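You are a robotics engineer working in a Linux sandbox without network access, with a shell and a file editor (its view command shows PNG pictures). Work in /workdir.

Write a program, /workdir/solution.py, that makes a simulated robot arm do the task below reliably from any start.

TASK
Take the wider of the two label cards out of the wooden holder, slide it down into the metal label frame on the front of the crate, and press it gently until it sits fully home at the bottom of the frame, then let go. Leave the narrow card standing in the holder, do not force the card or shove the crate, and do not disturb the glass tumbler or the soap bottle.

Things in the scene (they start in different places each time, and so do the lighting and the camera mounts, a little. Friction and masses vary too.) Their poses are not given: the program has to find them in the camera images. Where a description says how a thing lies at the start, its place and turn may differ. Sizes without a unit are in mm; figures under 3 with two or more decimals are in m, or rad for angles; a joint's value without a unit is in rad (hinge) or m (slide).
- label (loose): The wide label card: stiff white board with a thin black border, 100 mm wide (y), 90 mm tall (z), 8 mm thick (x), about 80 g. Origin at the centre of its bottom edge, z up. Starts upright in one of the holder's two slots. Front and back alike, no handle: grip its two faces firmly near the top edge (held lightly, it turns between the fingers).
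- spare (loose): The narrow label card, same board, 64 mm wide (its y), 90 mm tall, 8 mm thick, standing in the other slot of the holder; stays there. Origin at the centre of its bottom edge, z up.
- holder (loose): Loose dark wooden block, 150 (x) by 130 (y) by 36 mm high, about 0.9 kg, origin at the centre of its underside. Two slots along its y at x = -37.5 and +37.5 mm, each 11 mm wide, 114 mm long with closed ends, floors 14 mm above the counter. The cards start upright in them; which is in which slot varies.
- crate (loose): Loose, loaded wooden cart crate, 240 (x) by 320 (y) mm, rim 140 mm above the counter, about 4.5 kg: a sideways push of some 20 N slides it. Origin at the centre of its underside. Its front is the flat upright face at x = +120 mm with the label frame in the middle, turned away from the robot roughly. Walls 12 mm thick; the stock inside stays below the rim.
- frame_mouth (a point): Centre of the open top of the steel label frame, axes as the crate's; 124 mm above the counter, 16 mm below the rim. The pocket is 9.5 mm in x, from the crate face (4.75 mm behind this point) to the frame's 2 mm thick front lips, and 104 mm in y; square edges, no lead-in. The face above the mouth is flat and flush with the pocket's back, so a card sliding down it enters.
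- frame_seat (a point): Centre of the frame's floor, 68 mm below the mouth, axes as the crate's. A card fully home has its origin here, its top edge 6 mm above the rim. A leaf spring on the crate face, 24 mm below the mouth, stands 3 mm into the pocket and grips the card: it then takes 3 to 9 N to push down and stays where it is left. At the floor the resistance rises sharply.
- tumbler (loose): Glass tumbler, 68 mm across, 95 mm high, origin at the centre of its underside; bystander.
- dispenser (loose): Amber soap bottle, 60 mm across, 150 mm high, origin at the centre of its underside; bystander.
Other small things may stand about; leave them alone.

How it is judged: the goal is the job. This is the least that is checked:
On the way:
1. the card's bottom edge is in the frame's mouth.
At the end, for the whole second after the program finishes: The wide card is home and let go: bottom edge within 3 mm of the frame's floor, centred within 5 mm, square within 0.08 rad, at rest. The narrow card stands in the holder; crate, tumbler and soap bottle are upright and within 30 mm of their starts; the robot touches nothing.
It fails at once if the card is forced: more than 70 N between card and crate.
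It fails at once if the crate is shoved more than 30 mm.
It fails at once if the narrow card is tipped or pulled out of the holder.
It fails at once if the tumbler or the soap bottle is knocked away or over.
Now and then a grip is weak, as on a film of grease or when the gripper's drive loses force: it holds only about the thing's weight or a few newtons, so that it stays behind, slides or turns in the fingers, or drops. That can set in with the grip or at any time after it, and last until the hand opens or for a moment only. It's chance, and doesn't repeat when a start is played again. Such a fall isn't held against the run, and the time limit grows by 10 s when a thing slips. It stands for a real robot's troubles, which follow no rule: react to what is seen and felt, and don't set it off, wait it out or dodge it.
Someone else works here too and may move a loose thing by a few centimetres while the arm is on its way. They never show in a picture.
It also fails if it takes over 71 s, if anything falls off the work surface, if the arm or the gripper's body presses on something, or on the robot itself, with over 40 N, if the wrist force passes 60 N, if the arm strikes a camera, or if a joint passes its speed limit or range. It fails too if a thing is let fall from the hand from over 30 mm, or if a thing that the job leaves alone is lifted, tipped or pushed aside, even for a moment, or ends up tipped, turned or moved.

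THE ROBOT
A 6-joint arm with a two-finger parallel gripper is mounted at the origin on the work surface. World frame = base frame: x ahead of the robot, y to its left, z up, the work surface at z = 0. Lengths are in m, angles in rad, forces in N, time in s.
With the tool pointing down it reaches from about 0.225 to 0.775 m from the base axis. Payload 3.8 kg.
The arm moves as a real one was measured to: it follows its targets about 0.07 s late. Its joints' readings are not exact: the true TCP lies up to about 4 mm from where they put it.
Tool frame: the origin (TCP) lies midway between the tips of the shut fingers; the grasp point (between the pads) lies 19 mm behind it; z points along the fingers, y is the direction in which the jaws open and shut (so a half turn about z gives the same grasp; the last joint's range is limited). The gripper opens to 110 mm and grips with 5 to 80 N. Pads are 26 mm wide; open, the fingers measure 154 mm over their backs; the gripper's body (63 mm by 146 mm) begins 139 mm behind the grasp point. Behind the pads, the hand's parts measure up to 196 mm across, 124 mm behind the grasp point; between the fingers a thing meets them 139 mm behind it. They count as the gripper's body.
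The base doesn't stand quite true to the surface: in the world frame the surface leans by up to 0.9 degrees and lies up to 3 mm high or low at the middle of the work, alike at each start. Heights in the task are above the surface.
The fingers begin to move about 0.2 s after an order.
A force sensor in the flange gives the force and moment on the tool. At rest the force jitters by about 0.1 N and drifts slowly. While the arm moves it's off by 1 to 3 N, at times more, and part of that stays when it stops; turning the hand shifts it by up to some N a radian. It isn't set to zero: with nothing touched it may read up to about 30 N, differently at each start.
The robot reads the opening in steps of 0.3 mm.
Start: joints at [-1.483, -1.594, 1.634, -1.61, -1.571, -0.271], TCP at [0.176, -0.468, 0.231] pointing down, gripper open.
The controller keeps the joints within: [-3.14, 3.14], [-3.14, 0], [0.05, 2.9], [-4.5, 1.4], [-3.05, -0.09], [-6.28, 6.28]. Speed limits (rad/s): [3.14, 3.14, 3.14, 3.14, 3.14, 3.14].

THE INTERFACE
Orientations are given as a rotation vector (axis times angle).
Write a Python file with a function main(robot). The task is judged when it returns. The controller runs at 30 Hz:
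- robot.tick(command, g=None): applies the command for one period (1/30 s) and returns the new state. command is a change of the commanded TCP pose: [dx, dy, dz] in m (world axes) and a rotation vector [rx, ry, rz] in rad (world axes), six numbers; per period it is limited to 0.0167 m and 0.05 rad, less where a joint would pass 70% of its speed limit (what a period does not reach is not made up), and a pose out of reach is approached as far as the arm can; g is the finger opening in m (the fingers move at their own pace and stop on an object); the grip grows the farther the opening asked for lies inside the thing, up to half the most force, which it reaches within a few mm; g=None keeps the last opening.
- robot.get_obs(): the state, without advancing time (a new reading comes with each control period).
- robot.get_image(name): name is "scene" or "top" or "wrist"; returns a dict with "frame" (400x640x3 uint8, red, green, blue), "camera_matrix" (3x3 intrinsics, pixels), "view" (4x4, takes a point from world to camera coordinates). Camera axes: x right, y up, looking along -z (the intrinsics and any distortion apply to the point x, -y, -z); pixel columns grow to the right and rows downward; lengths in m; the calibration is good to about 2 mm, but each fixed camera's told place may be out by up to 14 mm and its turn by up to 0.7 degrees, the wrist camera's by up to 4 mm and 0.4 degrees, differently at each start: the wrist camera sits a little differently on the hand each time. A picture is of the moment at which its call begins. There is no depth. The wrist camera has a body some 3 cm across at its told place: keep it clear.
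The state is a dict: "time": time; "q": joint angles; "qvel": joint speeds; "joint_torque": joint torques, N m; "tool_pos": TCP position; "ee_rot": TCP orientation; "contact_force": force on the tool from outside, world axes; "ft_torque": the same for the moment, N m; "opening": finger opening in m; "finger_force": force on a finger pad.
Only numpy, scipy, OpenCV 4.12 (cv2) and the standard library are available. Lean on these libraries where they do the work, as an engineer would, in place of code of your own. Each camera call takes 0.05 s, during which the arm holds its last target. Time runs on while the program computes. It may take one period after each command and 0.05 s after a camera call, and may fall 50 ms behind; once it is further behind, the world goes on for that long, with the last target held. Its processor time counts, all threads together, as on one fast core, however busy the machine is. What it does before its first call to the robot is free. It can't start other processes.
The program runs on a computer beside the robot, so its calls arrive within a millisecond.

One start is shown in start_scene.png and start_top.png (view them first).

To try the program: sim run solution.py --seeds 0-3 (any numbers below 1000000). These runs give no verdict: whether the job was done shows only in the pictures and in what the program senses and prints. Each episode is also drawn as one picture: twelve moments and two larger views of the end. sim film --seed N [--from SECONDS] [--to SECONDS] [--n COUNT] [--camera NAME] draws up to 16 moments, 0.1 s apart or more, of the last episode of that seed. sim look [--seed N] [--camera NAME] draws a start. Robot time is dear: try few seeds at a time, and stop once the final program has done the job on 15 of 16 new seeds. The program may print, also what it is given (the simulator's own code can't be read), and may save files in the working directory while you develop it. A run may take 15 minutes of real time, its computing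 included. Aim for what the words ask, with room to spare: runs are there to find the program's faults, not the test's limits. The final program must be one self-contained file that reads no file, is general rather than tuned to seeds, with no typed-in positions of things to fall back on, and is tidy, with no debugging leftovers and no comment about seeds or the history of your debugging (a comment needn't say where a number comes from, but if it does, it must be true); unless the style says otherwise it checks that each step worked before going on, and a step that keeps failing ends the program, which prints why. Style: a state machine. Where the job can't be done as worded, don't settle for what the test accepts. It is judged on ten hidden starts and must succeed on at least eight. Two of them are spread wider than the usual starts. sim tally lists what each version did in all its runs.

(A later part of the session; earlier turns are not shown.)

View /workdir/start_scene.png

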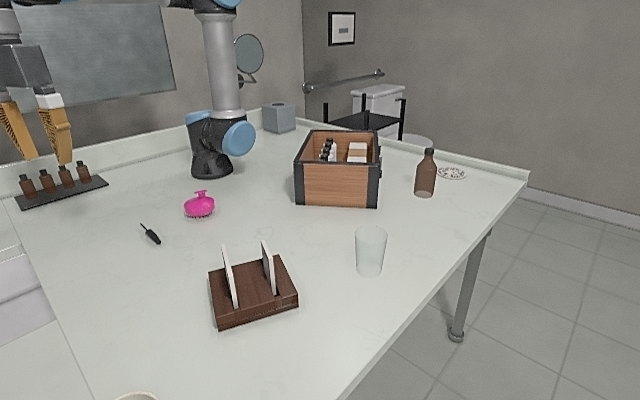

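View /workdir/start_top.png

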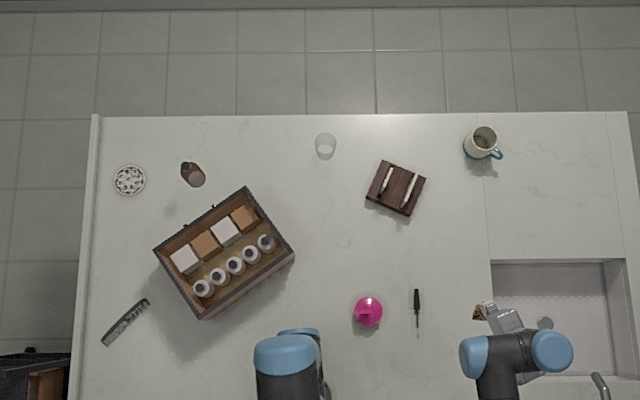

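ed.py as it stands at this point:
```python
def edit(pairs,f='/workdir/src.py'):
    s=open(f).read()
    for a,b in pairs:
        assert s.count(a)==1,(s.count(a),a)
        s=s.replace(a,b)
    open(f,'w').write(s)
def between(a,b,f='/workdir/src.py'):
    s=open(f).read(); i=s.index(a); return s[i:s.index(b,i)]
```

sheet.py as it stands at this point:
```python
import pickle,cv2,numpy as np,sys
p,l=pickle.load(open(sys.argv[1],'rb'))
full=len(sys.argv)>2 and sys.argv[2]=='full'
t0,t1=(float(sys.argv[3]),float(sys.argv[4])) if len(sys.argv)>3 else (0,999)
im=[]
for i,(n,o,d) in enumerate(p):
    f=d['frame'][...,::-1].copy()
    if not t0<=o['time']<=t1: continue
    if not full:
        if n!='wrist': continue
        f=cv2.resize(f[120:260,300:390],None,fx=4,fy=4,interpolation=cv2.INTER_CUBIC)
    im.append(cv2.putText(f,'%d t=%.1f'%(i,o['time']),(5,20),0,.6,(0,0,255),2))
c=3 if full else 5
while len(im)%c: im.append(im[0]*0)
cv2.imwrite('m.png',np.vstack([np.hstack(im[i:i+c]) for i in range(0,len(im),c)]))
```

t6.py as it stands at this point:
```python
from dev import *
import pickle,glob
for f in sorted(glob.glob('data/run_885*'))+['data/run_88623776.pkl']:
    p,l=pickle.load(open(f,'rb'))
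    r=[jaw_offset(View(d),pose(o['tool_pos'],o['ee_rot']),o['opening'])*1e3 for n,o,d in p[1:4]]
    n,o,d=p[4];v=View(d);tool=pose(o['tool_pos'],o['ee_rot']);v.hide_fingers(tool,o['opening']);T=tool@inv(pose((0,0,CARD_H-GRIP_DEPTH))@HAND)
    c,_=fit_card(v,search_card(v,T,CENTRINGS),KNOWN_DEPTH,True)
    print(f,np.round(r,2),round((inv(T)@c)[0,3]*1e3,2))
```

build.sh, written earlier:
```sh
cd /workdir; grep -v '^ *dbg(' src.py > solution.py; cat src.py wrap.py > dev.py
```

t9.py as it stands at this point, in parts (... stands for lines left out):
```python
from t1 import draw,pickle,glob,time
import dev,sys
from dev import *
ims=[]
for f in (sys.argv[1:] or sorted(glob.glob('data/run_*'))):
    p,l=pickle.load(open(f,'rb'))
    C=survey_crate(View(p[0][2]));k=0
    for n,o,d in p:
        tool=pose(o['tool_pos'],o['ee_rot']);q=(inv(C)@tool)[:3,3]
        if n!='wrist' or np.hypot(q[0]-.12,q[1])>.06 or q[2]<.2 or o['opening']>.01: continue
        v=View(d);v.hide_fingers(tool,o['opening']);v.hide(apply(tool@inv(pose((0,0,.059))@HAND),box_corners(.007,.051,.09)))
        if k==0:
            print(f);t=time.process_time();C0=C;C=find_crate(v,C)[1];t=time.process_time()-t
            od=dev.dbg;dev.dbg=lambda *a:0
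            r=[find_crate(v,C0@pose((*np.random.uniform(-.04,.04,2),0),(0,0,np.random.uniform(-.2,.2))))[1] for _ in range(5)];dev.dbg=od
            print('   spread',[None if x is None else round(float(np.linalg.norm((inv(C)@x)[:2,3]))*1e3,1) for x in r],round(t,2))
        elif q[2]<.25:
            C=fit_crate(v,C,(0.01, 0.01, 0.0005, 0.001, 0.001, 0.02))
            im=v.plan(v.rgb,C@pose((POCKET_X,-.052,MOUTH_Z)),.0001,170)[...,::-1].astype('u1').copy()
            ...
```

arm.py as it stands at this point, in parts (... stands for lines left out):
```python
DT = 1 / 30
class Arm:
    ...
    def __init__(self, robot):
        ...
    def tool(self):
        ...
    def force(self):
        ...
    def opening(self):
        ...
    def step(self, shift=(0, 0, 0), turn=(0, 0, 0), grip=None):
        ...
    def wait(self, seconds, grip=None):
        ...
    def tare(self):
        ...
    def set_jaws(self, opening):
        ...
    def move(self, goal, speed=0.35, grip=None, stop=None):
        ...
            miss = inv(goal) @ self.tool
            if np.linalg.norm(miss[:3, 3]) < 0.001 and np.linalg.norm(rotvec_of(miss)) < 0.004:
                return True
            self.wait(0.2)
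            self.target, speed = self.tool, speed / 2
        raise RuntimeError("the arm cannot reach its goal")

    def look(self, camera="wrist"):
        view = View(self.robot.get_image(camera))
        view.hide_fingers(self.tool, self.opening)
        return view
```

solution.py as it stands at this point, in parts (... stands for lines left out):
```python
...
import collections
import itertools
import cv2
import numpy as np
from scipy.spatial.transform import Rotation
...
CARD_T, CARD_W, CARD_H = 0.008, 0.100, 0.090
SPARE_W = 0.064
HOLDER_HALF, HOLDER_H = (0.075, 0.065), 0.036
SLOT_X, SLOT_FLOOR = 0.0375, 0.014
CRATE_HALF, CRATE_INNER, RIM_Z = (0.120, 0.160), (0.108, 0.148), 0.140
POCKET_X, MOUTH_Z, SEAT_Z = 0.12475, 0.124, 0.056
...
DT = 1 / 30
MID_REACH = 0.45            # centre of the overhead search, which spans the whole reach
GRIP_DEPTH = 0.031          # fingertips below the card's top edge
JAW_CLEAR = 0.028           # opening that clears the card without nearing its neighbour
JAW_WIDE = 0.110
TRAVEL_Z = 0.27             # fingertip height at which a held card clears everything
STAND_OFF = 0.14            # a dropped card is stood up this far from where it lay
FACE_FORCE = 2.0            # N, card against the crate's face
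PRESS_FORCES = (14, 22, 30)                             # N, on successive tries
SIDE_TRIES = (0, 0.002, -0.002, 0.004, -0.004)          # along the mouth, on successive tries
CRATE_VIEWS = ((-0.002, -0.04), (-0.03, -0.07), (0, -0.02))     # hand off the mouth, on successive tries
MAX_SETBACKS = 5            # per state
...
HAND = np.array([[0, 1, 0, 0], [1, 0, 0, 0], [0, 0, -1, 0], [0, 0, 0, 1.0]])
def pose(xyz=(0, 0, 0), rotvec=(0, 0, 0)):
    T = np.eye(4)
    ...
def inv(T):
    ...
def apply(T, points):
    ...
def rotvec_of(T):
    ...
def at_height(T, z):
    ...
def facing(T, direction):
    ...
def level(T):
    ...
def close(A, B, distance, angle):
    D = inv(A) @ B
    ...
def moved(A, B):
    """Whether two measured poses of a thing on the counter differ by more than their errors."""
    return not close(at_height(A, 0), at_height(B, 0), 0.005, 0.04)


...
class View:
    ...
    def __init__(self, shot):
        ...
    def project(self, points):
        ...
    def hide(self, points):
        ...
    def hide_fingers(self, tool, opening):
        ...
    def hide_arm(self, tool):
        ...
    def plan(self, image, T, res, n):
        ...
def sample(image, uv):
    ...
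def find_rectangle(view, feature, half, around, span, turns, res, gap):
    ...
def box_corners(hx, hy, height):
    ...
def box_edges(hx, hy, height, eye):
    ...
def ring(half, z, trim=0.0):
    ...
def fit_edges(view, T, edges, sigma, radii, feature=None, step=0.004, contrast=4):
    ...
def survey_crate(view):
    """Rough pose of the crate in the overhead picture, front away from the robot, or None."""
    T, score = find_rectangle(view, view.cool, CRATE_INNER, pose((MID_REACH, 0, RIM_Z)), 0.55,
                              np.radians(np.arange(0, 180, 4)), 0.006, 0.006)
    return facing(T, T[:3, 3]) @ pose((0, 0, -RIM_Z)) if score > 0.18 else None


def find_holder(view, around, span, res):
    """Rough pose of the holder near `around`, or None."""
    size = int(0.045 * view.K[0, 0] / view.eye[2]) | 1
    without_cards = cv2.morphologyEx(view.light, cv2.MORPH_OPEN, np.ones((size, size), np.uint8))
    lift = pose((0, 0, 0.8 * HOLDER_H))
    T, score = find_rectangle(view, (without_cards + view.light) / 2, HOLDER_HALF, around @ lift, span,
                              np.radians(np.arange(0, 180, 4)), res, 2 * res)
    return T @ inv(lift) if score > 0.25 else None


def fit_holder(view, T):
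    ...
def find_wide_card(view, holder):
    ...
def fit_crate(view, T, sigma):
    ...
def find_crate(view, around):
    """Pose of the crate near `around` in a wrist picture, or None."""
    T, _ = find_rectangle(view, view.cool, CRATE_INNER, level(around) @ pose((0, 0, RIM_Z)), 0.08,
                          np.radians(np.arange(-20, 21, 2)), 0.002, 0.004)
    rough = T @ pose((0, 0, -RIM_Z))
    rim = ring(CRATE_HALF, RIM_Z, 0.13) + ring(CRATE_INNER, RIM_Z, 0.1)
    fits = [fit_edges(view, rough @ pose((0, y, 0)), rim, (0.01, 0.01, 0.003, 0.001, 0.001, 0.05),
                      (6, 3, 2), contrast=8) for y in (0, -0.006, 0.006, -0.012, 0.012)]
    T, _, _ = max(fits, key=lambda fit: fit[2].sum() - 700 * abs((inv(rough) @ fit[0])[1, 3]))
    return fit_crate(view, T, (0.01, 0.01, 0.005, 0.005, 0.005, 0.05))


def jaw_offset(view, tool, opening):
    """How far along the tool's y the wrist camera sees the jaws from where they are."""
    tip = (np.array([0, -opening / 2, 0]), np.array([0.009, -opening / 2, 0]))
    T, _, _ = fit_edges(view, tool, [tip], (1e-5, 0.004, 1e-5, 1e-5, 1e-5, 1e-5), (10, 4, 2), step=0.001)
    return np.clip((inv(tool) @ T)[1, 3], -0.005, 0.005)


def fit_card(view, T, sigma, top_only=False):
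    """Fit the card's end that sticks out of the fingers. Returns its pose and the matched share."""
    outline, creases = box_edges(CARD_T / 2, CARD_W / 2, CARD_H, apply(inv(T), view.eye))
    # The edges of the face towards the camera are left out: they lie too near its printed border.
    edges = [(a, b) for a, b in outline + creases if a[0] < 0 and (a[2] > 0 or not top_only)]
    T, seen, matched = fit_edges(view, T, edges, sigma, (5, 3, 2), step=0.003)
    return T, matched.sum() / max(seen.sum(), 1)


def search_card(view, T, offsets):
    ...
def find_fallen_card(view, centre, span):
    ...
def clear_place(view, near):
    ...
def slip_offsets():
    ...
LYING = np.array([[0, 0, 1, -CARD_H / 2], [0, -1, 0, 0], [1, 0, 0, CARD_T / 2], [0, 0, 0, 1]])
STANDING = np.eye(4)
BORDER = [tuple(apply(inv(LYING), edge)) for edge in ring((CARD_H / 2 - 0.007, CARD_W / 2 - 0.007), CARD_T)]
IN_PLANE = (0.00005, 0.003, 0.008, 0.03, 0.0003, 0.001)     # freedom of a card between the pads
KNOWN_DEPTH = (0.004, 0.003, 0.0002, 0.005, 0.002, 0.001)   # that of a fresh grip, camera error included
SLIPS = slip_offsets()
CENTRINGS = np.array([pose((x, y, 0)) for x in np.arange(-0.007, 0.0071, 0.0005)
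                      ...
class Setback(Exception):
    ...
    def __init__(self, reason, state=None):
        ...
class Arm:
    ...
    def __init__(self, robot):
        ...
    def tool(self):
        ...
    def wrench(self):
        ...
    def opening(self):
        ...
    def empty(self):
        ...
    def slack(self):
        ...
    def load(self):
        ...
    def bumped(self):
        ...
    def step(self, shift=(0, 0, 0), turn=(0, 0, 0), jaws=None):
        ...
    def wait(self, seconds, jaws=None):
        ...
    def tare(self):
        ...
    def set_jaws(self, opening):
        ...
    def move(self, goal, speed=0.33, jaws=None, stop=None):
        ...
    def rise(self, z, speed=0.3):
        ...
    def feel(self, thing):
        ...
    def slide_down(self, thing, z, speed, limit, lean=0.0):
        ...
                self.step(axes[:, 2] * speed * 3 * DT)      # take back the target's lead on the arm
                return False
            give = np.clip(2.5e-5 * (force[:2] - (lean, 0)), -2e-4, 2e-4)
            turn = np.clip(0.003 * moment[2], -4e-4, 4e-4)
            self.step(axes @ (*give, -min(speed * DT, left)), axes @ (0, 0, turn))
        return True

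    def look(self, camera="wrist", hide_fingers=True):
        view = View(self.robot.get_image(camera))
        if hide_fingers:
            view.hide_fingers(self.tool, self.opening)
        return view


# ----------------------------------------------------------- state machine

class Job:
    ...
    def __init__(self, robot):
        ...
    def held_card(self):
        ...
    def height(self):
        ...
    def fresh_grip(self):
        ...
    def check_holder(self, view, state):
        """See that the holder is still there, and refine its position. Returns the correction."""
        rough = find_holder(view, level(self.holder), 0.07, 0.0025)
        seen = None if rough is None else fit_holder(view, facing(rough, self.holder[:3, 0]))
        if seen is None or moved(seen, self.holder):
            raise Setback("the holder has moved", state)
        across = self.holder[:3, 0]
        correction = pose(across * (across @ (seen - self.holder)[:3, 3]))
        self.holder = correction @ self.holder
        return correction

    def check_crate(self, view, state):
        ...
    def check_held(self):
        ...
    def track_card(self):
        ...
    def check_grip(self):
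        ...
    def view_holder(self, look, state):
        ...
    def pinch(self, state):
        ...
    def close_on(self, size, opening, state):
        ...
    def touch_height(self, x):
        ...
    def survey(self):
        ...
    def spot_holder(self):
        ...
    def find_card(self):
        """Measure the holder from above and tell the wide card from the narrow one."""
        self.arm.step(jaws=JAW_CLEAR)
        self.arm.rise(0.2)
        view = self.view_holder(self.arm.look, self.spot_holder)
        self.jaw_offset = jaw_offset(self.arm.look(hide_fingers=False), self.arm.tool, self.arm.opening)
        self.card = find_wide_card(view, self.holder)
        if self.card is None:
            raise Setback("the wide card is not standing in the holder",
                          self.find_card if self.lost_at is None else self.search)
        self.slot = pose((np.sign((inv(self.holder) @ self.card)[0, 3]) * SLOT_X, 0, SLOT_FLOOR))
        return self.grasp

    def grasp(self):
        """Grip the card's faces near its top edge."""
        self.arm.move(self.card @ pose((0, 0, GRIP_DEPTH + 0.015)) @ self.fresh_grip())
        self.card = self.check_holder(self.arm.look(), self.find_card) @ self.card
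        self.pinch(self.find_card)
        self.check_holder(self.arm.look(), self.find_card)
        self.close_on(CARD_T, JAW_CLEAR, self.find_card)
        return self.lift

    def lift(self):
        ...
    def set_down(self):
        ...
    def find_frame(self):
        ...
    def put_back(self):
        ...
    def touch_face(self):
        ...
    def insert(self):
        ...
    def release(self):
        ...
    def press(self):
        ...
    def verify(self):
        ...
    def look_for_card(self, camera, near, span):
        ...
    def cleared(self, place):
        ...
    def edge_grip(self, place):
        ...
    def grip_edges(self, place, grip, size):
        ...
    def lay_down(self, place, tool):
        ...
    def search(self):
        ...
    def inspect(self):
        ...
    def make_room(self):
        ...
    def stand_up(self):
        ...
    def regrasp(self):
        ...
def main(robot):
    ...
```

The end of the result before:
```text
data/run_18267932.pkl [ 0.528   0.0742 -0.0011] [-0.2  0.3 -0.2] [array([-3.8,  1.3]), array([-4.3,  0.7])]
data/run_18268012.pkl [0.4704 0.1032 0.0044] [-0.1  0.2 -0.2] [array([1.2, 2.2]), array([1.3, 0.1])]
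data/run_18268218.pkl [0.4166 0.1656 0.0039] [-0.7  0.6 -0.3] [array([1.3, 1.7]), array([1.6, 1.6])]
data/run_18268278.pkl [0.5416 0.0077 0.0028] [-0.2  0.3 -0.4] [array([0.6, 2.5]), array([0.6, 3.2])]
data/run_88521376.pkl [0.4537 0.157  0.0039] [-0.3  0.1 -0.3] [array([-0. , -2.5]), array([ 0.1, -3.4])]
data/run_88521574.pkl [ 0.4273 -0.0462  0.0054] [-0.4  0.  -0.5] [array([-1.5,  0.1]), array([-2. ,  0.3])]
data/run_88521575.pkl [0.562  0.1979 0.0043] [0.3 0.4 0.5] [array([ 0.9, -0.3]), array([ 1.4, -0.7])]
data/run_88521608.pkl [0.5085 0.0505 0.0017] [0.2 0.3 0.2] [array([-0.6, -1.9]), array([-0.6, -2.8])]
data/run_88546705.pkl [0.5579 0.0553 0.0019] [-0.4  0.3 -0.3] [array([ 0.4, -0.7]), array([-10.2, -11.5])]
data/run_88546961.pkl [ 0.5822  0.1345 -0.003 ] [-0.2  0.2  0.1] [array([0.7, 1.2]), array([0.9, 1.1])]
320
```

```bash
cd /workdir; grep "holder" r1.txt | cut -c1-70; python3 - <<'E'
from ed import *
edit([
("def find_holder(view, around, span, res):","def find_holder(view, around, span, res, max_turn=90):"),
('"""Rough pose of the holder near `around`, or None."""','"""Rough pose of the holder within `span` and `max_turn` degrees of `around`, or None."""'),
("np.radians(np.arange(0, 180, 4)), res, 2 * res)","np.radians(np.arange(-max_turn, max_turn + 1, 4)), res, 2 * res)"),
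("level(self.holder), 0.07, 0.0025)","level(self.holder), 0.07, 0.0025, max_turn=20)"),
("at_height(B, 0), 0.005, 0.04)","at_height(B, 0), 0.007, 0.04)"),
])
E
sh build.sh; cat > t11.py <<'E'
import pickle,glob
from solution import *
for f in sorted(glob.glob('data/run_*')):
    p,l=pickle.load(open(f,'rb'))
    def V(x):
        v=View(x[2]);t=pose(x[1]['tool_pos'],x[1]['ee_rot']);v.hide_fingers(t,x[1]['opening']);return v,t
    k=next((i for i,x in enumerate(p) if x[1]['tool_pos'][2]<.14),None)
    if k is None: continue
    v,t=V(p[k-1]);g=level(t@HAND@pose((.02,-.06,-.23)));g[2,3]=0;H=fit_holder(v,find_holder(v,g,.09,.0025))
    r=[]
    for x in p[k:k+2]:
        u=V(x)[0];s=find_holder(u,level(H),.07,.0025,20);s=None if s is None else fit_holder(u,s)
        r.append(None if s is None else ((inv(H)@s)[:2,3]*1e3).round(1))
    print(f,*r)
E
python3 t11.py
```

```text
    == 0.0 spot_holder 0.1105 0
    holder [ 475.54 -288.04    0.6 ][ 0.13  0.25 45.98]
    holder check [1.18 1.67 0.07][ 0.26 -0.   -0.03]
    holder check [0.33 1.66 0.17][ 0.25 -0.1   0.03]
    holder [ 479.47 -284.14    1.81][ 0.13 -0.07 45.63]
    holder check [ 1.48  1.22 -1.26][ 0.29  0.04 -0.15]
    holder check [ 0.36  1.72 -1.  ][ 0.4  -0.18  0.1 ]
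    == 0.0 spot_holder 0.1105 0
    holder [ 570.95 -343.55    1.  ][-0.08  0.45 16.65]
    holder check [0.86 1.04 0.51][ 0.24  0.21 -0.15]
    holder check [0.26 0.17 0.16][-0.31  0.26  0.01]
    == 0.0 spot_holder 0.1105 0
    holder [ 528.99 -323.25   -2.83][ 0.03  0.07 -5.01]
    holder [ 531.14 -327.28   -2.71][-0.07  0.15 -5.05]
    holder check [1.27 2.54 0.52][ 0.4   0.03 -0.28]
    holder check [0.45 3.1  1.01][ 0.46 -0.13 -0.02]
    == 0.0 spot_holder 0.1105 0
    holder [ 433.3  -341.79    1.28][ -0.06   0.21 -58.77]
    holder check [ 0.54  2.47 -0.2 ][ 0.08 -0.02  0.07]
    holder check [ 0.04  3.13 -0.06][-0.07 -0.06  0.16]
data/run_16052709.pkl [1.  0.5] [1.4 0.3]
data/run_17802899.pkl [0.7 0.7] [0.9 1. ]
data/run_17802915.pkl [0.7 2.9] [0.6 3.6]
data/run_17886268.pkl [2.  1.6] None
data/run_18267932.pkl [1.3 2.5] [1.8 3.1]
data/run_18268012.pkl [1.3 2.4] [1.3 0.2]
data/run_18268218.pkl [1.2 1.7] [1.6 1.6]
data/run_18268278.pkl [0.6 2.5] [0.6 3.1]
data/run_88140573.pkl [1.  1.6] [1.3 1.7]
data/run_88410317.pkl [1.  1.6] [1.5 2.3]
data/run_88521376.pkl [0.  2.5] [-0.2  3.4]
data/run_88521574.pkl [ 1.5 -0.1] [ 2.  -0.3]
data/run_88521575.pkl [ 0.9 -0.3] [ 1.4 -0.7]
data/run_88521608.pkl [0.6 1.9] [0.6 2.8]
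data/run_88546705.pkl [-0.4  0.7] [-0.4  1. ]
data/run_88546961.pkl [0.7 1.2] [0.9 1.1]
data/run_88623776.pkl [2.1 1.8] [2.2 1.3]
data/run_88710234.pkl [0.7 0.8] [0.8 1. ]
data/run_88710544.pkl [0.6 2.8] [0.7 3.6]
data/run_88710617.pkl [1.  0.7] [1.4 0.2]
```

```bash
cd /workdir; grep -E "^seed.*ran|jaw|closed|card " r1.txt | grep -v == | cut -c1-80; python3 sheet.py data/run_18268218.pkl crop 0 11
```

View /workdir/m.png

```text
seed 100: ran (31.36 s, 0.26 s of it while the program computed)
    jaw -0.005
    card [-37.05  -0.92  13.98][-0.    0.    0.01] [25.  5. 25.  5.]
    jaw -0.005
    card [-36.61  -1.09  14.  ][ 0.  -0.   0.2] [25.  5. 25.  5.]
    closed [ 5.52 -0.72 -0.  ][ 0.01  0.   -0.  ]
    done: the card is home, its top edge 5.8 mm above the rim
seed 101: ran (26.71 s, 0.24 s of it while the program computed)
    jaw -0.0005
    card [38.13 -4.08 14.  ][ 0.    0.   -0.12] [25.  5. 24.  5.]
    closed [ 0.22  0.45 -0.  ][0.01 0.   0.  ]
    done: the card is home, its top edge 5.8 mm above the rim
seed 102: ran (27.93 s, 0.32 s of it while the program computed)
    jaw 0.0009
    card [38.52  2.26 13.99][-0.   -0.   -0.04] [25.  5. 25.  5.]
    closed [-0.4   1.29  0.  ][-0.  0.  0.]
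    done: the card is home, its top edge 6.0 mm above the rim
seed 103: ran (25.86 s, 0.23 s of it while the program computed)
    jaw -0.0016
    card [-37.5    0.16  14.01][ 0.   -0.   -0.18] [25.  5. 25.  5.]
    closed [-0.26  0.92 -0.  ][ 0.  0. -0.]
    done: the card is home, its top edge 6.0 mm above the rim
```

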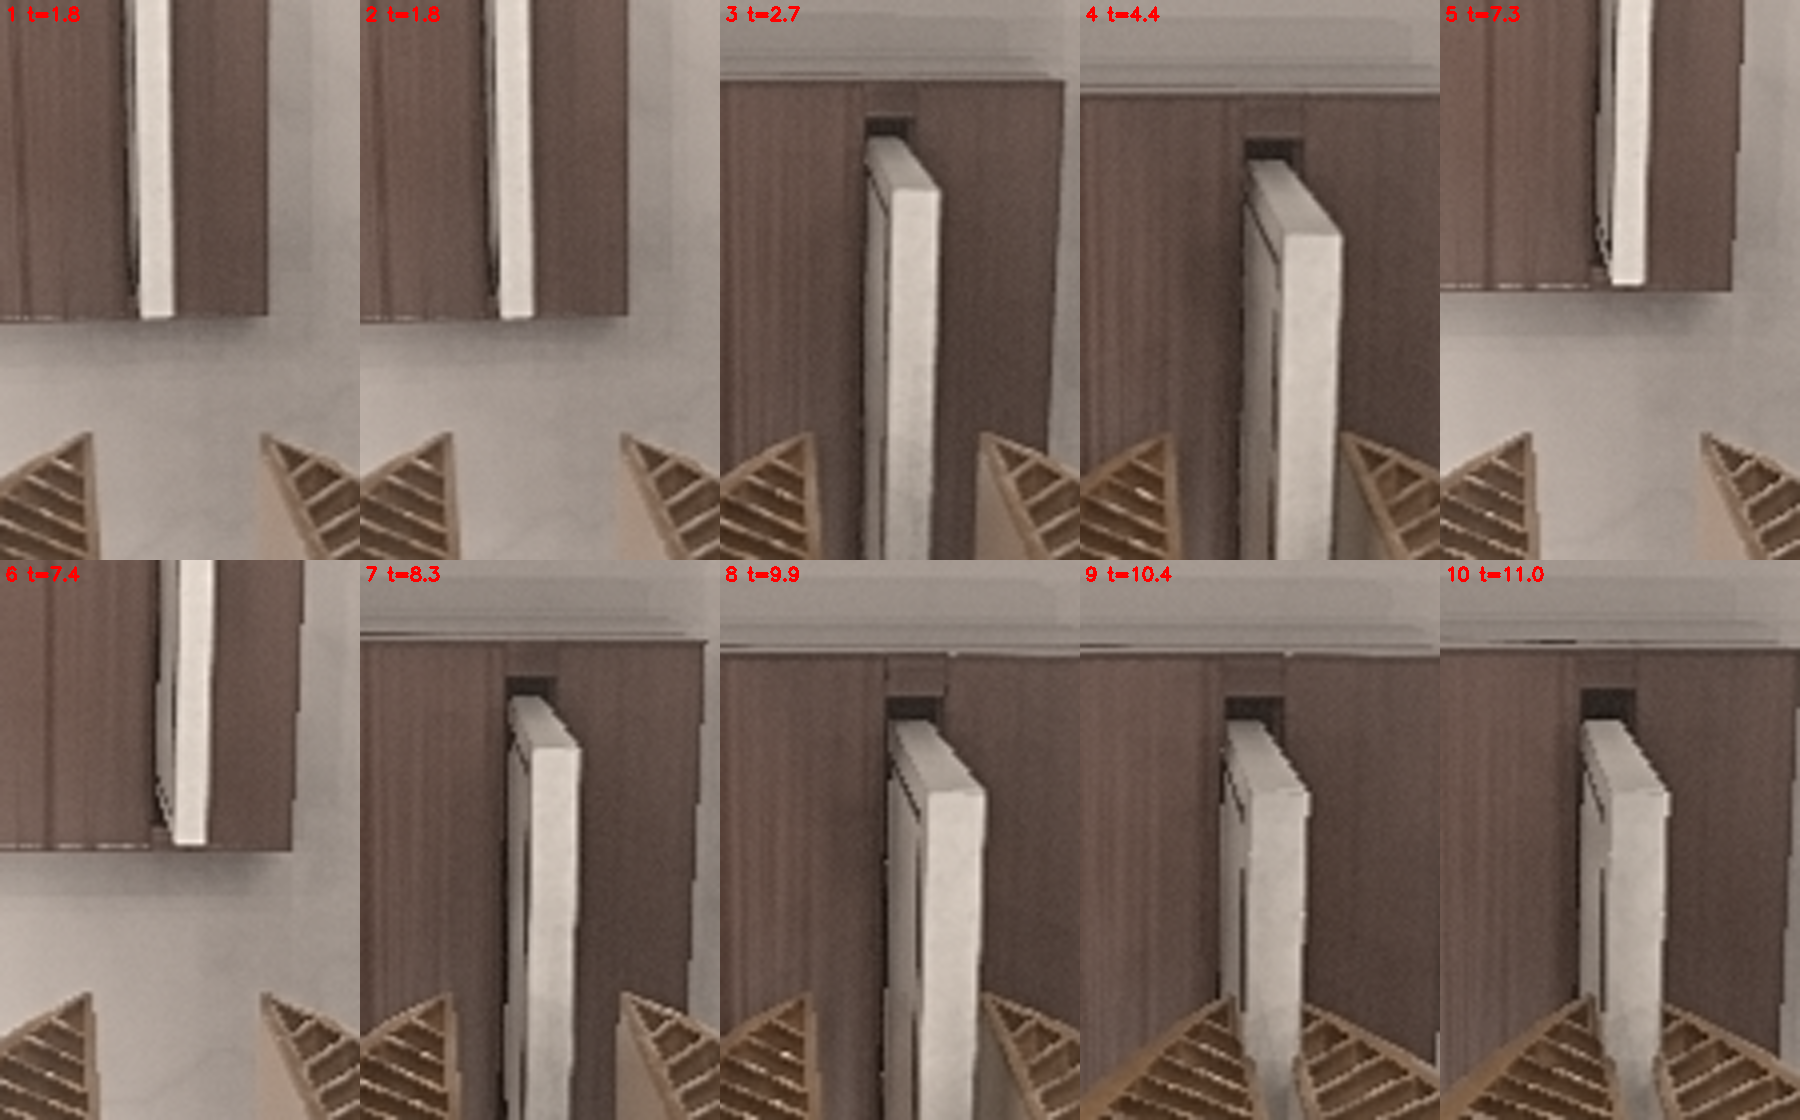

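```bash
cd /workdir; python3 - <<'E'
from ed import *
edit([
(between("    tip = (np.array([0, -opening","def fit_card"),'''    gap = opening / 2
    shifts = np.arange(-0.006, 0.0061, 0.0002)
    contrast = 0
    # The long inner edge of one finger and the tip of the other.
    for a, b in (((-0.012, gap, -0.005), (-0.012, gap, -0.085)), ((0, -gap, 0), (0.009, -gap, 0))):
        points = np.linspace(a, b, 50) + shifts[:, None, None] * np.array([0, 1, 0])
        colour = sample(view.rgb, view.project(apply(tool, points))).mean(1)
        contrast += np.linalg.norm(colour[4:] - colour[:-4], axis=1)
    return shifts[2 + np.argmax(contrast)]


'''),
('''    def look(self, camera="wrist", hide_fingers=True):
        view = View(self.robot.get_image(camera))
        if hide_fingers:
            view.hide_fingers(self.tool, self.opening)
''','''    def look(self, camera="wrist"):
        view = View(self.robot.get_image(camera))
        view.hide_fingers(self.tool, self.opening)
'''),
('self.arm.look(hide_fingers=False)','view'),
('''        self.check_holder(self.arm.look(), self.find_card)
        self.close_on''','''        if fit_holder(self.arm.look(), self.holder) is None:
            raise Setback("the holder has moved", self.find_card)
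        self.close_on'''),
])
E
sh build.sh; cat > t6.py <<'E'
from solution import *
import pickle,glob
for f in sorted(glob.glob('data/run_*')):
    p,l=pickle.load(open(f,'rb'))
    k=next((i for i,x in enumerate(p) if x[1]['opening']<.008),None)
    if k is None: continue
    r=[jaw_offset(View(d),pose(o['tool_pos'],o['ee_rot']),o['opening'])*1e3 for n,o,d in p if n=='wrist' and .027<o['opening']<.031 and o['tool_pos'][2]>.18]
    n,o,d=p[k];v=View(d);tool=pose(o['tool_pos'],o['ee_rot']);v.hide_fingers(tool,o['opening']);T=tool@inv(pose((0,0,CARD_H-GRIP_DEPTH))@HAND)
    c,_=fit_card(v,search_card(v,T,CENTRINGS),KNOWN_DEPTH,True)
    print(f,round((inv(T)@c)[0,3]*1e3,1),np.round(r,1))
E
python3 t6.py
```

```text
data/run_16052709.pkl -1.5 [-2.  -1.8 -1.8 -1.8 -2.  -1.8 -0.2]
data/run_17802899.pkl 1.1 [1.2 1.  1.  1.2 2.8]
data/run_17802915.pkl -0.7 [-0.8 -0.8 -0.8 -0.8 -1. ]
data/run_17886268.pkl -0.6 [-0.8 -0.8 -0.8 -0.8 -0.6 -0.6 -0.6 -0.6 -0.6]
data/run_18267932.pkl 0.5 [0.2 0.2 0.2 0.2]
data/run_18268012.pkl -0.3 [-0.4 -0.4  1.6]
data/run_18268218.pkl 0.5 [0.2 0.2 0.2 0.2 2. ]
data/run_18268278.pkl -1.9 [-0.2 -0.2 -1.6]
data/run_88140573.pkl 3.0 [2.6 2.8 2.6]
data/run_88410317.pkl -2.1 [-0.6  5.6]
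data/run_88521376.pkl -0.0 [-0.4  1.4]
data/run_88521574.pkl -3.2 [-3.6 -3.8]
data/run_88521575.pkl 0.5 [0.4 2.2]
data/run_88521608.pkl -1.4 [-1.4  0.6]
data/run_88546705.pkl -0.9 [-1.  -3.4]
data/run_88546961.pkl 0.2 [-0.2 -3.4]
data/run_88623776.pkl -0.5 [-0.8 -0.6 -0.6]
data/run_88710234.pkl 1.2 [1.2 1.  1.  1. ]
data/run_88710544.pkl -0.8 [-0.8 -0.8  1.2]
data/run_88710617.pkl -1.5 [-1.8 -2.  -2. ]
```

```bash
cd /workdir; md5sum solution.py; sim run solution.py --seeds 200-203; sim run solution.py --seeds 204-207
```

```text
6e8b65c69d88927c1707005657dd497b  solution.py
seed 200: ran (27.36 s, 0.33 s of it while the program computed)
  peaks (forces smoothed over 0.04 s; joint_speed as a share of its limit): {'wrist_N': 14.98, 'joint_speed': 0.51}
  printed:
    done: the card is home, its top edge 5.7 mm above the rim
seed 201: ran (26.38 s, 0.25 s of it while the program computed)
  peaks (forces smoothed over 0.04 s; joint_speed as a share of its limit): {'wrist_N': 14.81, 'joint_speed': 0.47}
  printed:
    done: the card is home, its top edge 6.0 mm above the rim
seed 202: ran (34.05 s, 0.22 s of it while the program computed)
  peaks (forces smoothed over 0.04 s; joint_speed as a share of its limit): {'wrist_N': 15.39, 'joint_speed': 0.3}
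  printed:
    lift: the grip has gone slack; on to set_down
    done: the card is home, its top edge 5.5 mm above the rim
seed 203: ran (26.08 s, 0.25 s of it while the program computed)
  peaks (forces smoothed over 0.04 s; joint_speed as a share of its limit): {'wrist_N': 14.87, 'joint_speed': 0.4}
  printed:
    done: the card is home, its top edge 5.8 mm above the rim
seed 200 drawn, picture: /workdir/pics/film_28_200.png
seed 201 drawn, picture: /workdir/pics/film_28_201.png
seed 202 drawn, picture: /workdir/pics/film_28_202.png
seed 203 drawn, picture: /workdir/pics/film_28_203.png
4 run
seed 204: ran (26.84 s, 0.31 s of it while the program computed)
  peaks (forces smoothed over 0.04 s; joint_speed as a share of its limit): {'wrist_N': 14.6, 'joint_speed': 0.4}
  printed:
    done: the card is home, its top edge 5.8 mm above the rim
seed 205: ran (27.22 s, 0.22 s of it while the program computed)
  peaks (forces smoothed over 0.04 s; joint_speed as a share of its limit): {'wrist_N': 14.84, 'joint_speed': 0.46}
  printed:
    done: the card is home, its top edge 6.0 mm above the rim
seed 206: ran (26.1 s, 0.27 s of it while the program computed)
  peaks (forces smoothed over 0.04 s; joint_speed as a share of its limit): {'wrist_N': 14.55, 'joint_speed': 0.4}
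  printed:
    done: the card is home, its top edge 6.0 mm above the rim
seed 207: ran (33.1 s, 0.3 s of it while the program computed)
  peaks (forces smoothed over 0.04 s; joint_speed as a share of its limit): {'wrist_N': 13.53, 'joint_speed': 0.23}
  printed:
    lift: the grip has gone slack; on to set_down
    done: the card is home, its top edge 6.0 mm above the rim
seed 204 drawn, picture: /workdir/pics/film_32_204.png
seed 205 drawn, picture: /workdir/pics/film_32_205.png
seed 206 drawn, picture: /workdir/pics/film_32_206.png
seed 207 drawn, picture: /workdir/pics/film_32_207.png
4 run
```

```bash
cd /workdir; sim run solution.py --seeds 208-211; sim run solution.py --seeds 212-215
```

```text
seed 208: ran (27.37 s, 0.38 s of it while the program computed)
  peaks (forces smoothed over 0.04 s; joint_speed as a share of its limit): {'wrist_N': 14.3, 'joint_speed': 0.57}
  printed:
    done: the card is home, its top edge 6.0 mm above the rim
seed 209: ran (26.99 s, 0.29 s of it while the program computed)
  peaks (forces smoothed over 0.04 s; joint_speed as a share of its limit): {'wrist_N': 14.72, 'joint_speed': 0.56}
  printed:
    done: the card is home, its top edge 5.5 mm above the rim
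seed 210: ran (27.7 s, 0.2 s of it while the program computed)
  peaks (forces smoothed over 0.04 s; joint_speed as a share of its limit): {'wrist_N': 14.51, 'joint_speed': 0.43}
  printed:
    done: the card is home, its top edge 6.0 mm above the rim
seed 211: ran (26.99 s, 0.19 s of it while the program computed)
  peaks (forces smoothed over 0.04 s; joint_speed as a share of its limit): {'wrist_N': 14.49, 'joint_speed': 0.5}
  printed:
    done: the card is home, its top edge 6.0 mm above the rim
seed 208 drawn, picture: /workdir/pics/film_36_208.png
seed 209 drawn, picture: /workdir/pics/film_36_209.png
seed 210 drawn, picture: /workdir/pics/film_36_210.png
seed 211 drawn, picture: /workdir/pics/film_36_211.png
4 run
seed 212: ran (27.12 s, 0.23 s of it while the program computed)
  peaks (forces smoothed over 0.04 s; joint_speed as a share of its limit): {'wrist_N': 14.5, 'joint_speed': 0.42}
  printed:
    press: the crate has moved; on to press
    done: the card is home, its top edge 6.3 mm above the rim
seed 213: ran (32.69 s, 0.23 s of it while the program computed)
  peaks (forces smoothed over 0.04 s; joint_speed as a share of its limit): {'wrist_N': 14.28, 'joint_speed': 0.35}
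  printed:
    lift: the grip has gone slack; on to set_down
    done: the card is home, its top edge 5.8 mm above the rim
seed 214: ran (27.77 s, 0.28 s of it while the program computed)
  peaks (forces smoothed over 0.04 s; joint_speed as a share of its limit): {'wrist_N': 14.0, 'joint_speed': 0.45}
  printed:
    press: the crate has moved; on to press
    done: the card is home, its top edge 6.4 mm above the rim
seed 215: ran (26.37 s, 0.4 s of it while the program computed)
  peaks (forces smoothed over 0.04 s; joint_speed as a share of its limit): {'wrist_N': 15.0, 'joint_speed': 0.39}
  printed:
    done: the card is home, its top edge 5.9 mm above the rim
seed 212 drawn, picture: /workdir/pics/film_40_212.png
seed 213 drawn, picture: /workdir/pics/film_40_213.png
seed 214 drawn, picture: /workdir/pics/film_40_214.png
seed 215 drawn, picture: /workdir/pics/film_40_215.png
4 run
```

```bash
cd /workdir; python3 - <<'E'
import cv2,glob,numpy as np
W=[];D=[]
for s in range(200,216):
    im=cv2.imread(glob.glob(f'pics/film_*_{s}.png')[0])
    W.append(cv2.putText(cv2.resize(im[675:],None,fx=.5,fy=.5,interpolation=cv2.INTER_AREA),str(s),(5,40),0,.7,(0,0,255),2))
    a,b=im[:225,:300],im[450:675,900:]
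    D.append(cv2.putText(cv2.resize(np.dstack([a[...,1],b[...,1],a[...,1]]),None,fx=1.6,fy=1.6,interpolation=cv2.INTER_CUBIC),str(s),(5,340),0,.7,(0,0,255),2))
W+=[W[0]*0]*2
cv2.imwrite('m.png',np.vstack([np.hstack(W[i:i+3]) for i in range(0,18,3)]))
cv2.imwrite('m2.png',np.vstack([np.hstack(D[i:i+4]) for i in range(0,16,4)]))
E
sim film --seed 212 --from 13 --to 22 --n 12 --camera wrist
```

View /workdir/m.png

View /workdir/m2.png

```text
picture: /workdir/pics/part_2_212.png
```

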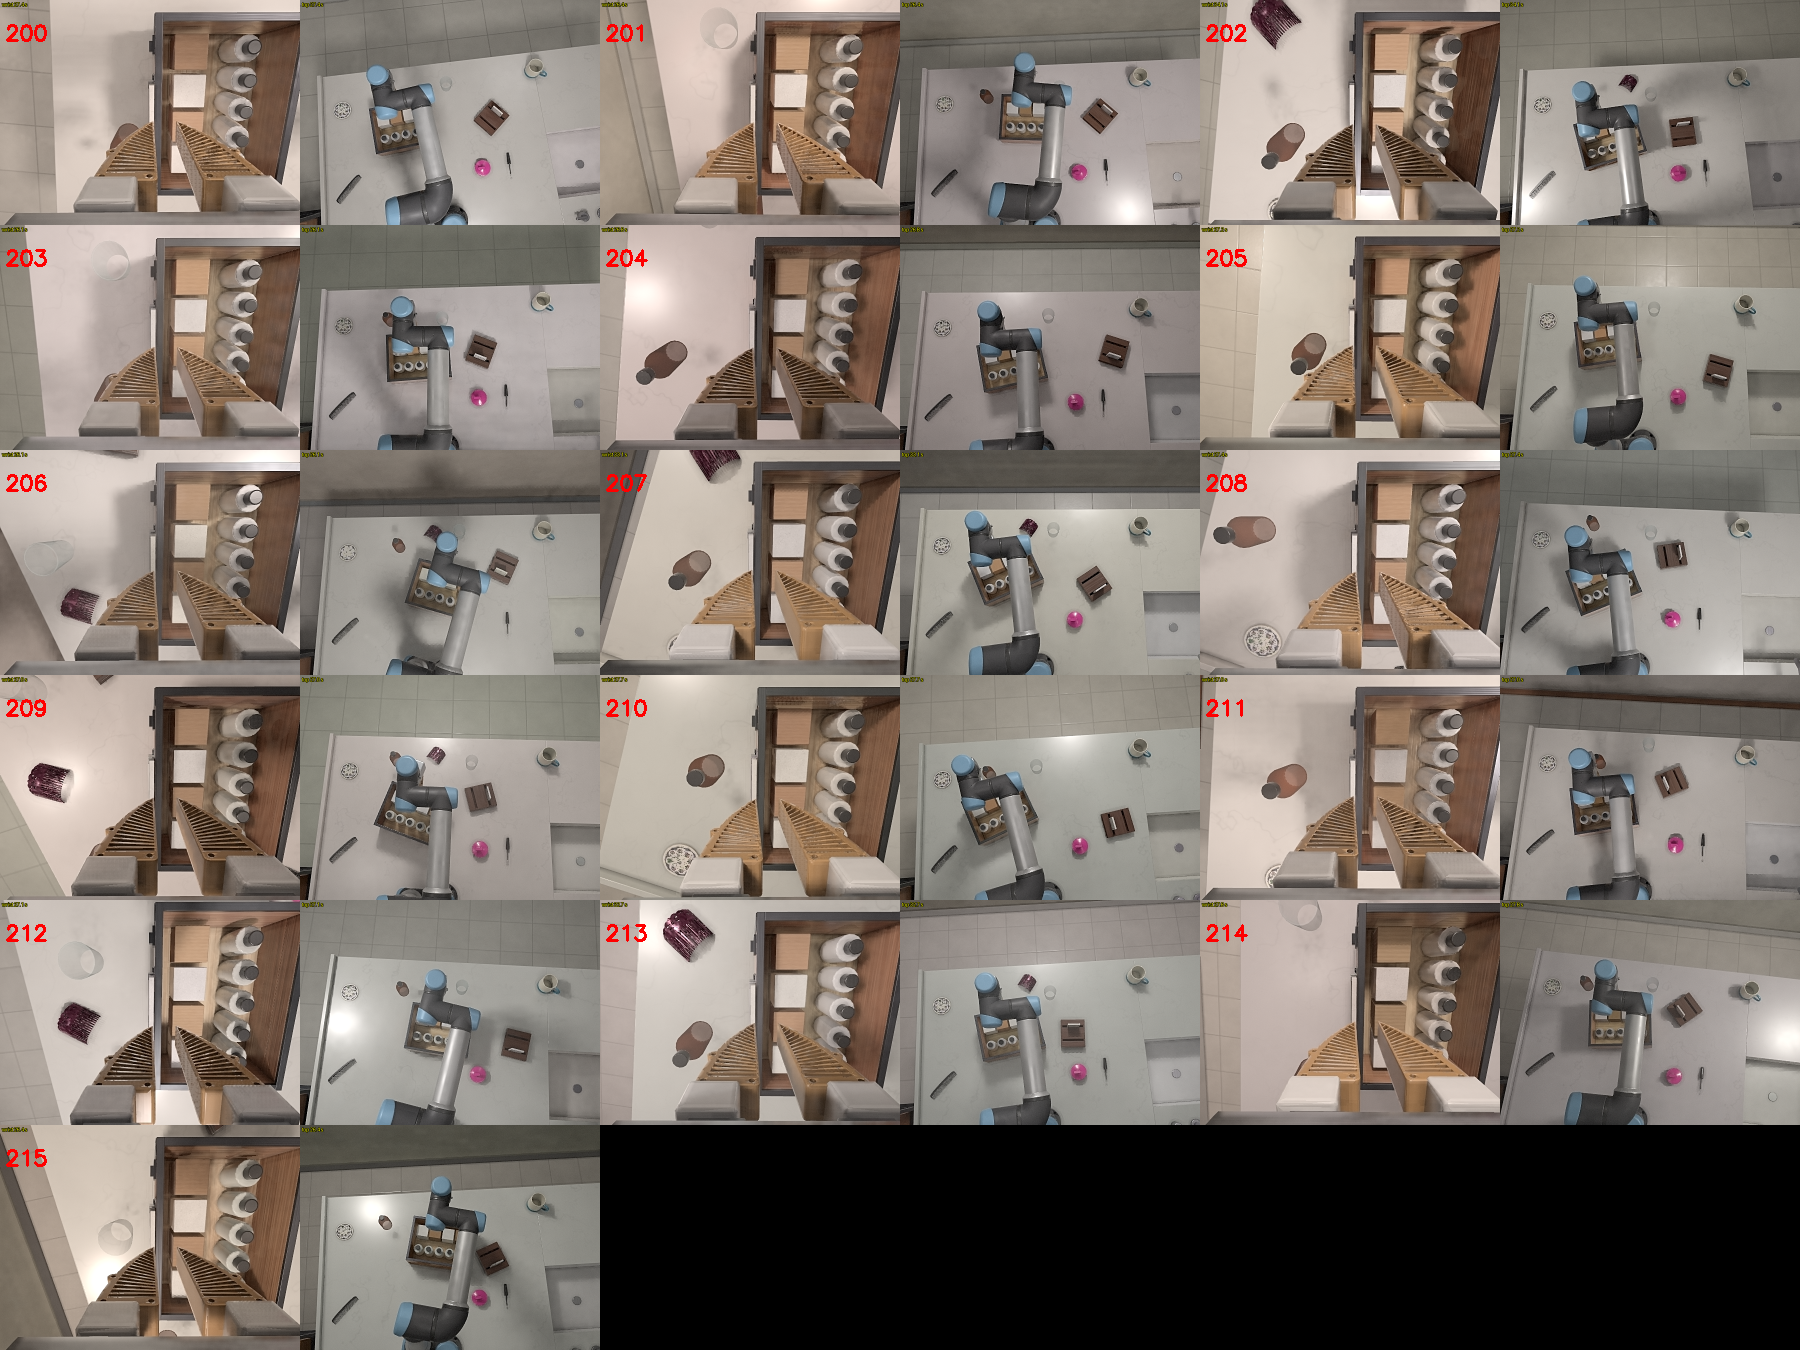

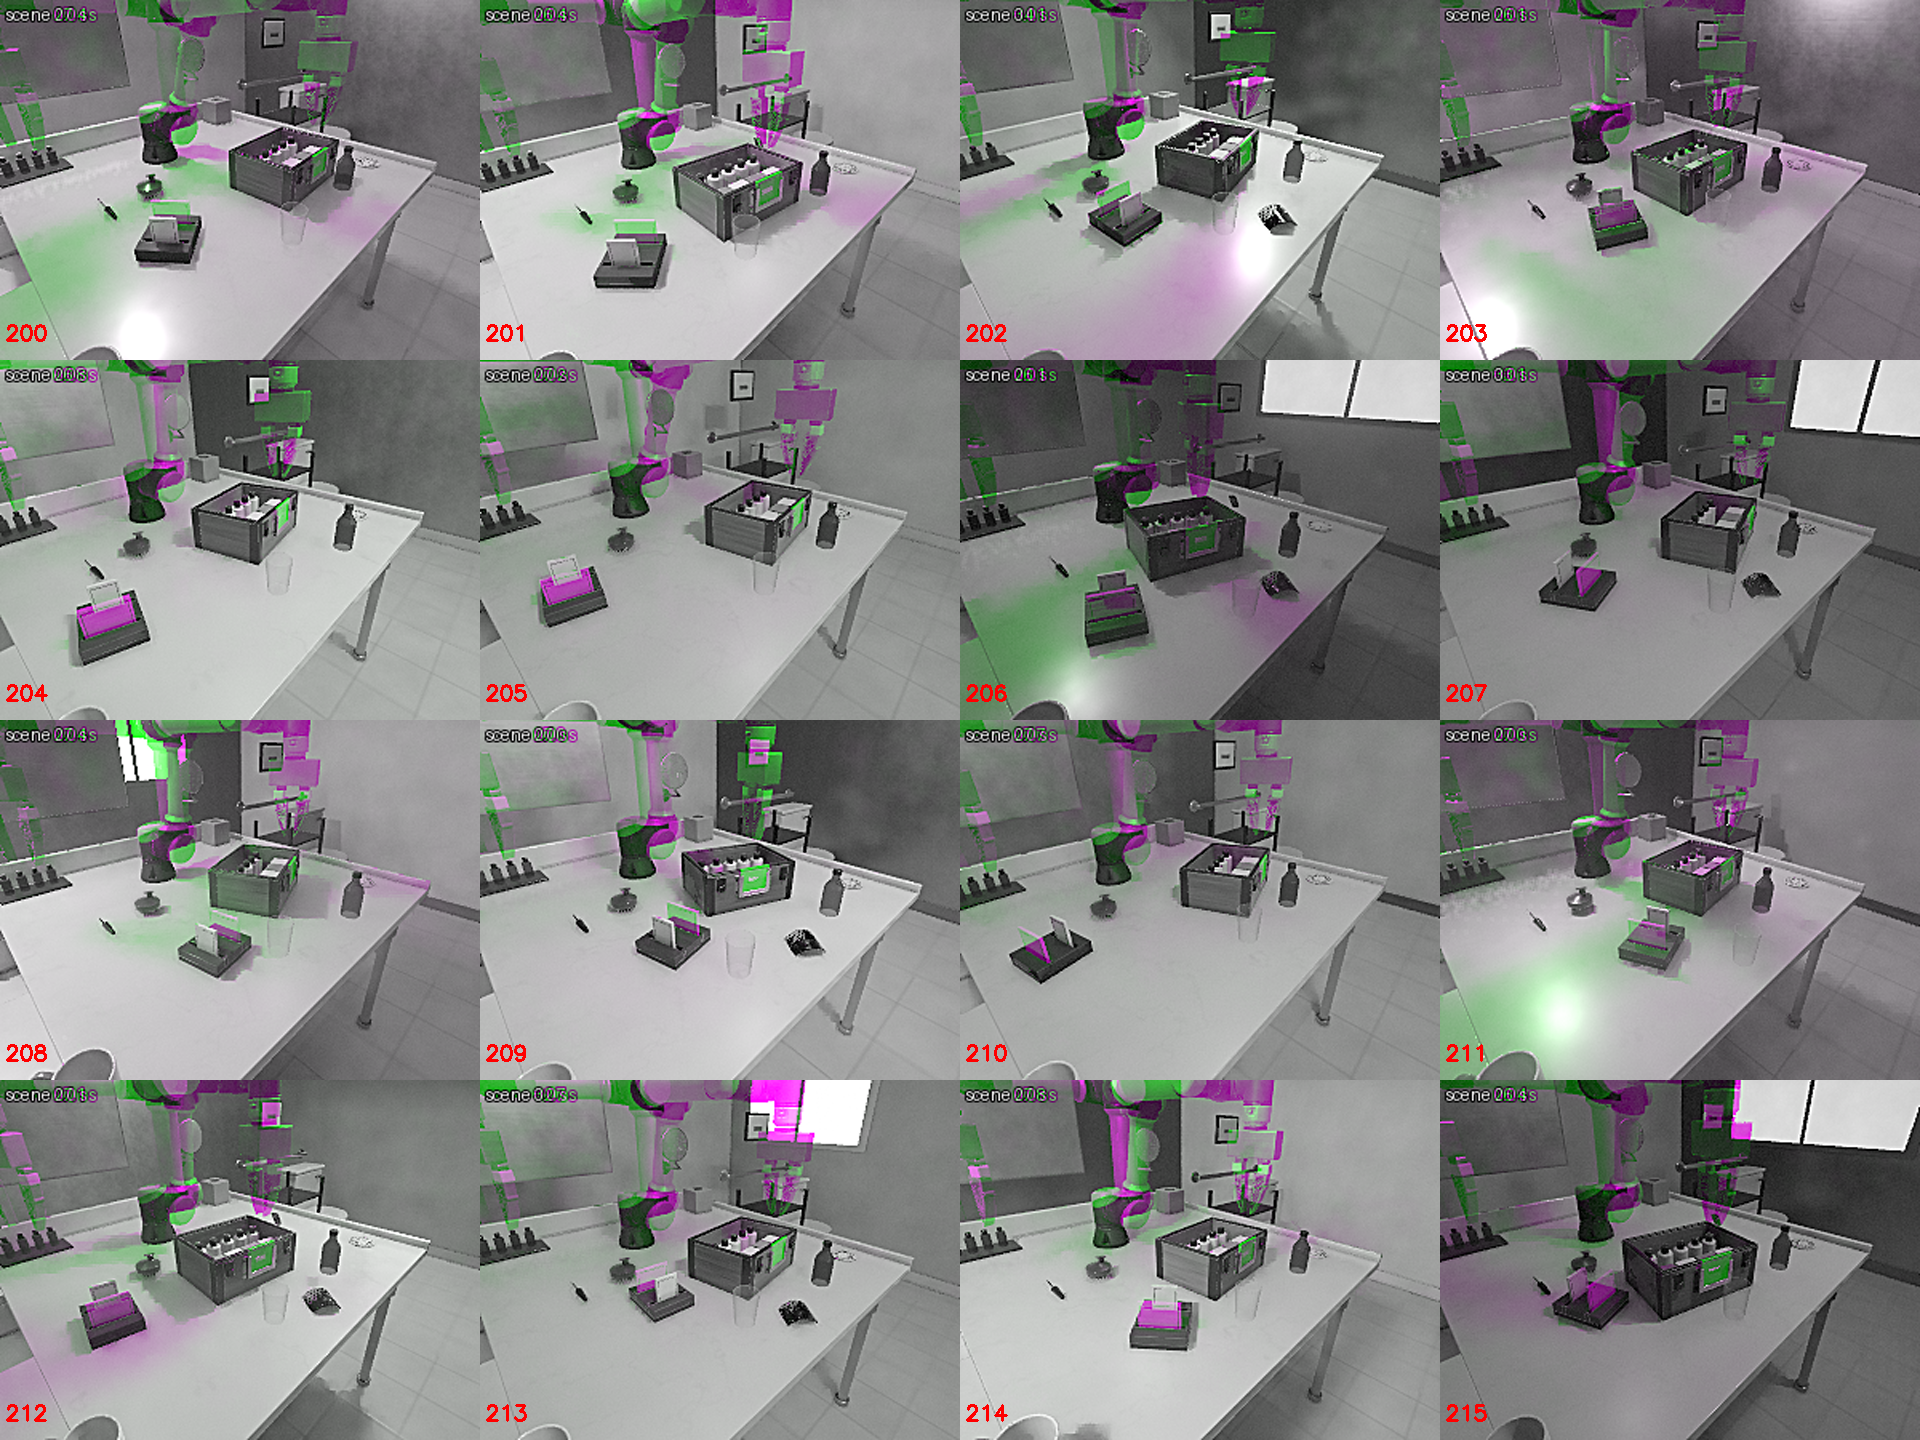

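```bash
cd /workdir; cat > t12.py <<'E'
import pickle,glob,sys,collections
from solution import *
rng=np.random.default_rng(0);tot=collections.Counter()
for f in sorted(glob.glob('data/run_*')):
    p,l=pickle.load(open(f,'rb'))
    def V(x):
        v=View(x[2]);t=pose(x[1]['tool_pos'],x[1]['ee_rot']);v.hide_fingers(t,x[1]['opening'])
        if x[1]['opening']<.01: v.hide(apply(t@inv(pose((0,0,.059))@HAND),box_corners(.006,.051,.09)))
        return v,t
    C=survey_crate(View(p[0][2]));first=True
    for x in p:
        v,t=V(x);q=(inv(C)@t)[:3,3]
        if x[0]!='wrist' or np.hypot(q[0]-.12,q[1])>.06 or q[2]<.215 or x[1]['opening']<.002: continue
        if first: C=find_crate(v,C);first=False
        kind='high' if q[2]>.25 else 'hover' if x[1]['opening']<.01 else 'press'
        r=[find_crate(v,C@pose((*rng.uniform(-.002,.002,2),0),(0,0,rng.uniform(-.005,.005)))) for _ in range(6)]
        bad=[None if s is None else ((inv(C)@s)[:3,3]*1e3).round(1) for s in r if s is None or moved(s,C)]
        tot[kind]+=6;tot[kind+' bad']+=len(bad)
        T,_=find_rectangle(v,v.cool,CRATE_INNER,level(C)@pose((0,0,RIM_Z)),0.08,np.radians(np.arange(-20,21,2)),0.002,0.004)
        if kind!='high': print(f[9:17],kind,'row',v.project(apply(C,(0,-.16,.14)))[1].round(1),'rough',((inv(C)@T)[:2,3]*1e3).round(1),bad[:1],len(bad))
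print(tot)
E
python3 t12.py
```

```text
16052709 hover row 24.3 rough [1.8 1.1] [] 0
17802899 hover row 17.5 rough [-0.1 -0.4] [] 0
17802899 press row 16.2 rough [-0.1 -2.4] [] 0
17802915 hover row 23.6 rough [-0.1 -1. ] [] 0
17802915 press row 16.3 rough [-0.1 -1. ] [] 0
17886268 hover row 19.4 rough [ 1.9 -0.9] [] 0
17886268 hover row 19.0 rough [ 1.9 -0.9] [] 0
17886268 press row 16.3 rough [-0.1 -0.9] [] 0
18267932 hover row 20.0 rough [-0.4  0.7] [] 0
18267932 press row 16.0 rough [-0.4 -1.3] [array([ 0.1, 13.4,  0. ])] 1
18268012 hover row 20.0 rough [-0.  -0.4] [] 0
18268012 press row 16.2 rough [ 2.  -0.4] [] 0
18268218 hover row 18.5 rough [-0.1  0.9] [] 0
18268218 press row 15.5 rough [-0.1 -1.1] [] 0
18268278 hover row 18.7 rough [-0.3  0.9] [] 0
18268278 press row 15.9 rough [-0.3 -1.1] [] 0
88140573 press row 16.4 rough [2.  0.2] [] 0
88410317 hover row 17.1 rough [-0.2 -1.1] [] 0
88410317 press row 15.8 rough [-0.2 -1.1] [] 0
88521376 hover row 19.1 rough [ 2.  -0.3] [] 0
88521376 press row 16.2 rough [ 2.  -0.3] [] 0
88521574 hover row 19.1 rough [-0.2 -1.1] [] 0
88521574 press row 16.2 rough [ 1.8 -1.1] [] 0
88521575 hover row 24.4 rough [ 1.9 -0. ] [None] 1
88521575 press row 16.3 rough [ 1.9 -0. ] [] 0
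88521608 hover row 19.3 rough [-0.1 -1. ] [] 0
88521608 press row 16.2 rough [-0.1 -1. ] [] 0
88546705 hover row 20.1 rough [0.  1.7] [] 0
88546705 press row 16.1 rough [ 0.  -0.3] [] 0
88546961 hover row 18.7 rough [1.8 0.9] [] 0
88546961 press row 16.4 rough [ 1.8 -1.1] [] 0
Counter({'high': 132, 'hover': 96, 'press': 90, 'hover bad': 1, 'press bad': 1, 'high bad': 0})
```

```bash
cd /workdir; cp solution.py data/solution_16of16.py; python3 - <<'E'
from ed import *
edit([
("for y in (0, -0.006, 0.006, -0.012, 0.012)]","for y in (0, -0.005, 0.003)]"),
("    T, _, _ = max(fits, key=lambda fit: fit[2].sum() - 700 * abs((inv(rough) @ fit[0])[1, 3]))",
"    # Only the near side's two edges fix the place along the front, and each can pass for the other.\n    T, _, _ = max(fits, key=lambda fit: fit[2][3] + fit[2][7] - 3000 * abs((inv(rough) @ fit[0])[1, 3]))"),
])
E
sh build.sh; sed -i 's/range(6)/range(24)/; s/+=6;/+=24;/' t12.py; python3 t12.py | grep -v "\[\] 0"; diff solution.py data/solution_16of16.py
```

```text
Counter({'high': 528, 'hover': 384, 'press': 360, 'high bad': 0, 'hover bad': 0, 'press bad': 0})
298,300c298,299
<                       (6, 3, 2), contrast=8) for y in (0, -0.005, 0.003)]
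<     # Only the near side's two edges fix the place along the front, and each can pass for the other.
<     T, _, _ = max(fits, key=lambda fit: fit[2][3] + fit[2][7] - 3000 * abs((inv(rough) @ fit[0])[1, 3]))
---
>                       (6, 3, 2), contrast=8) for y in (0, -0.006, 0.006, -0.012, 0.012)]
>     T, _, _ = max(fits, key=lambda fit: fit[2].sum() - 700 * abs((inv(rough) @ fit[0])[1, 3]))
```

```bash
cd /workdir; sed -i 's/find_crate(v,C)\[1\]/find_crate(v,C)/; s/))))\[1\] for/)))) for/' t9.py; python3 t9.py | grep spread | cut -c1-50 | awk '{$NF="";print}' | sort | uniq -c; md5sum solution.py; sim run solution.py --seeds 212,214 | grep -v drawn
```

```text
     14 spread [0.0, 0.0, 0.0, 0.0, 0.0] 
      1 spread [0.0, 0.0, 0.0, 0.0, 0.1] 
      1 spread [0.0, 0.0, 0.1, 0.0, 0.1] 
      1 spread [0.1, 0.1, 0.1, 0.1, 0.1] 
9e89e4d02e3919547073832bbefc7059  solution.py
seed 212: ran (26.71 s, 0.21 s of it while the program computed)
  peaks (forces smoothed over 0.04 s; joint_speed as a share of its limit): {'wrist_N': 14.85, 'joint_speed': 0.42}
  printed:
    done: the card is home, its top edge 5.8 mm above the rim
seed 214: ran (27.24 s, 0.17 s of it while the program computed)
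  peaks (forces smoothed over 0.04 s; joint_speed as a share of its limit): {'wrist_N': 14.61, 'joint_speed': 0.45}
  printed:
    done: the card is home, its top edge 5.8 mm above the rim
2 run
```

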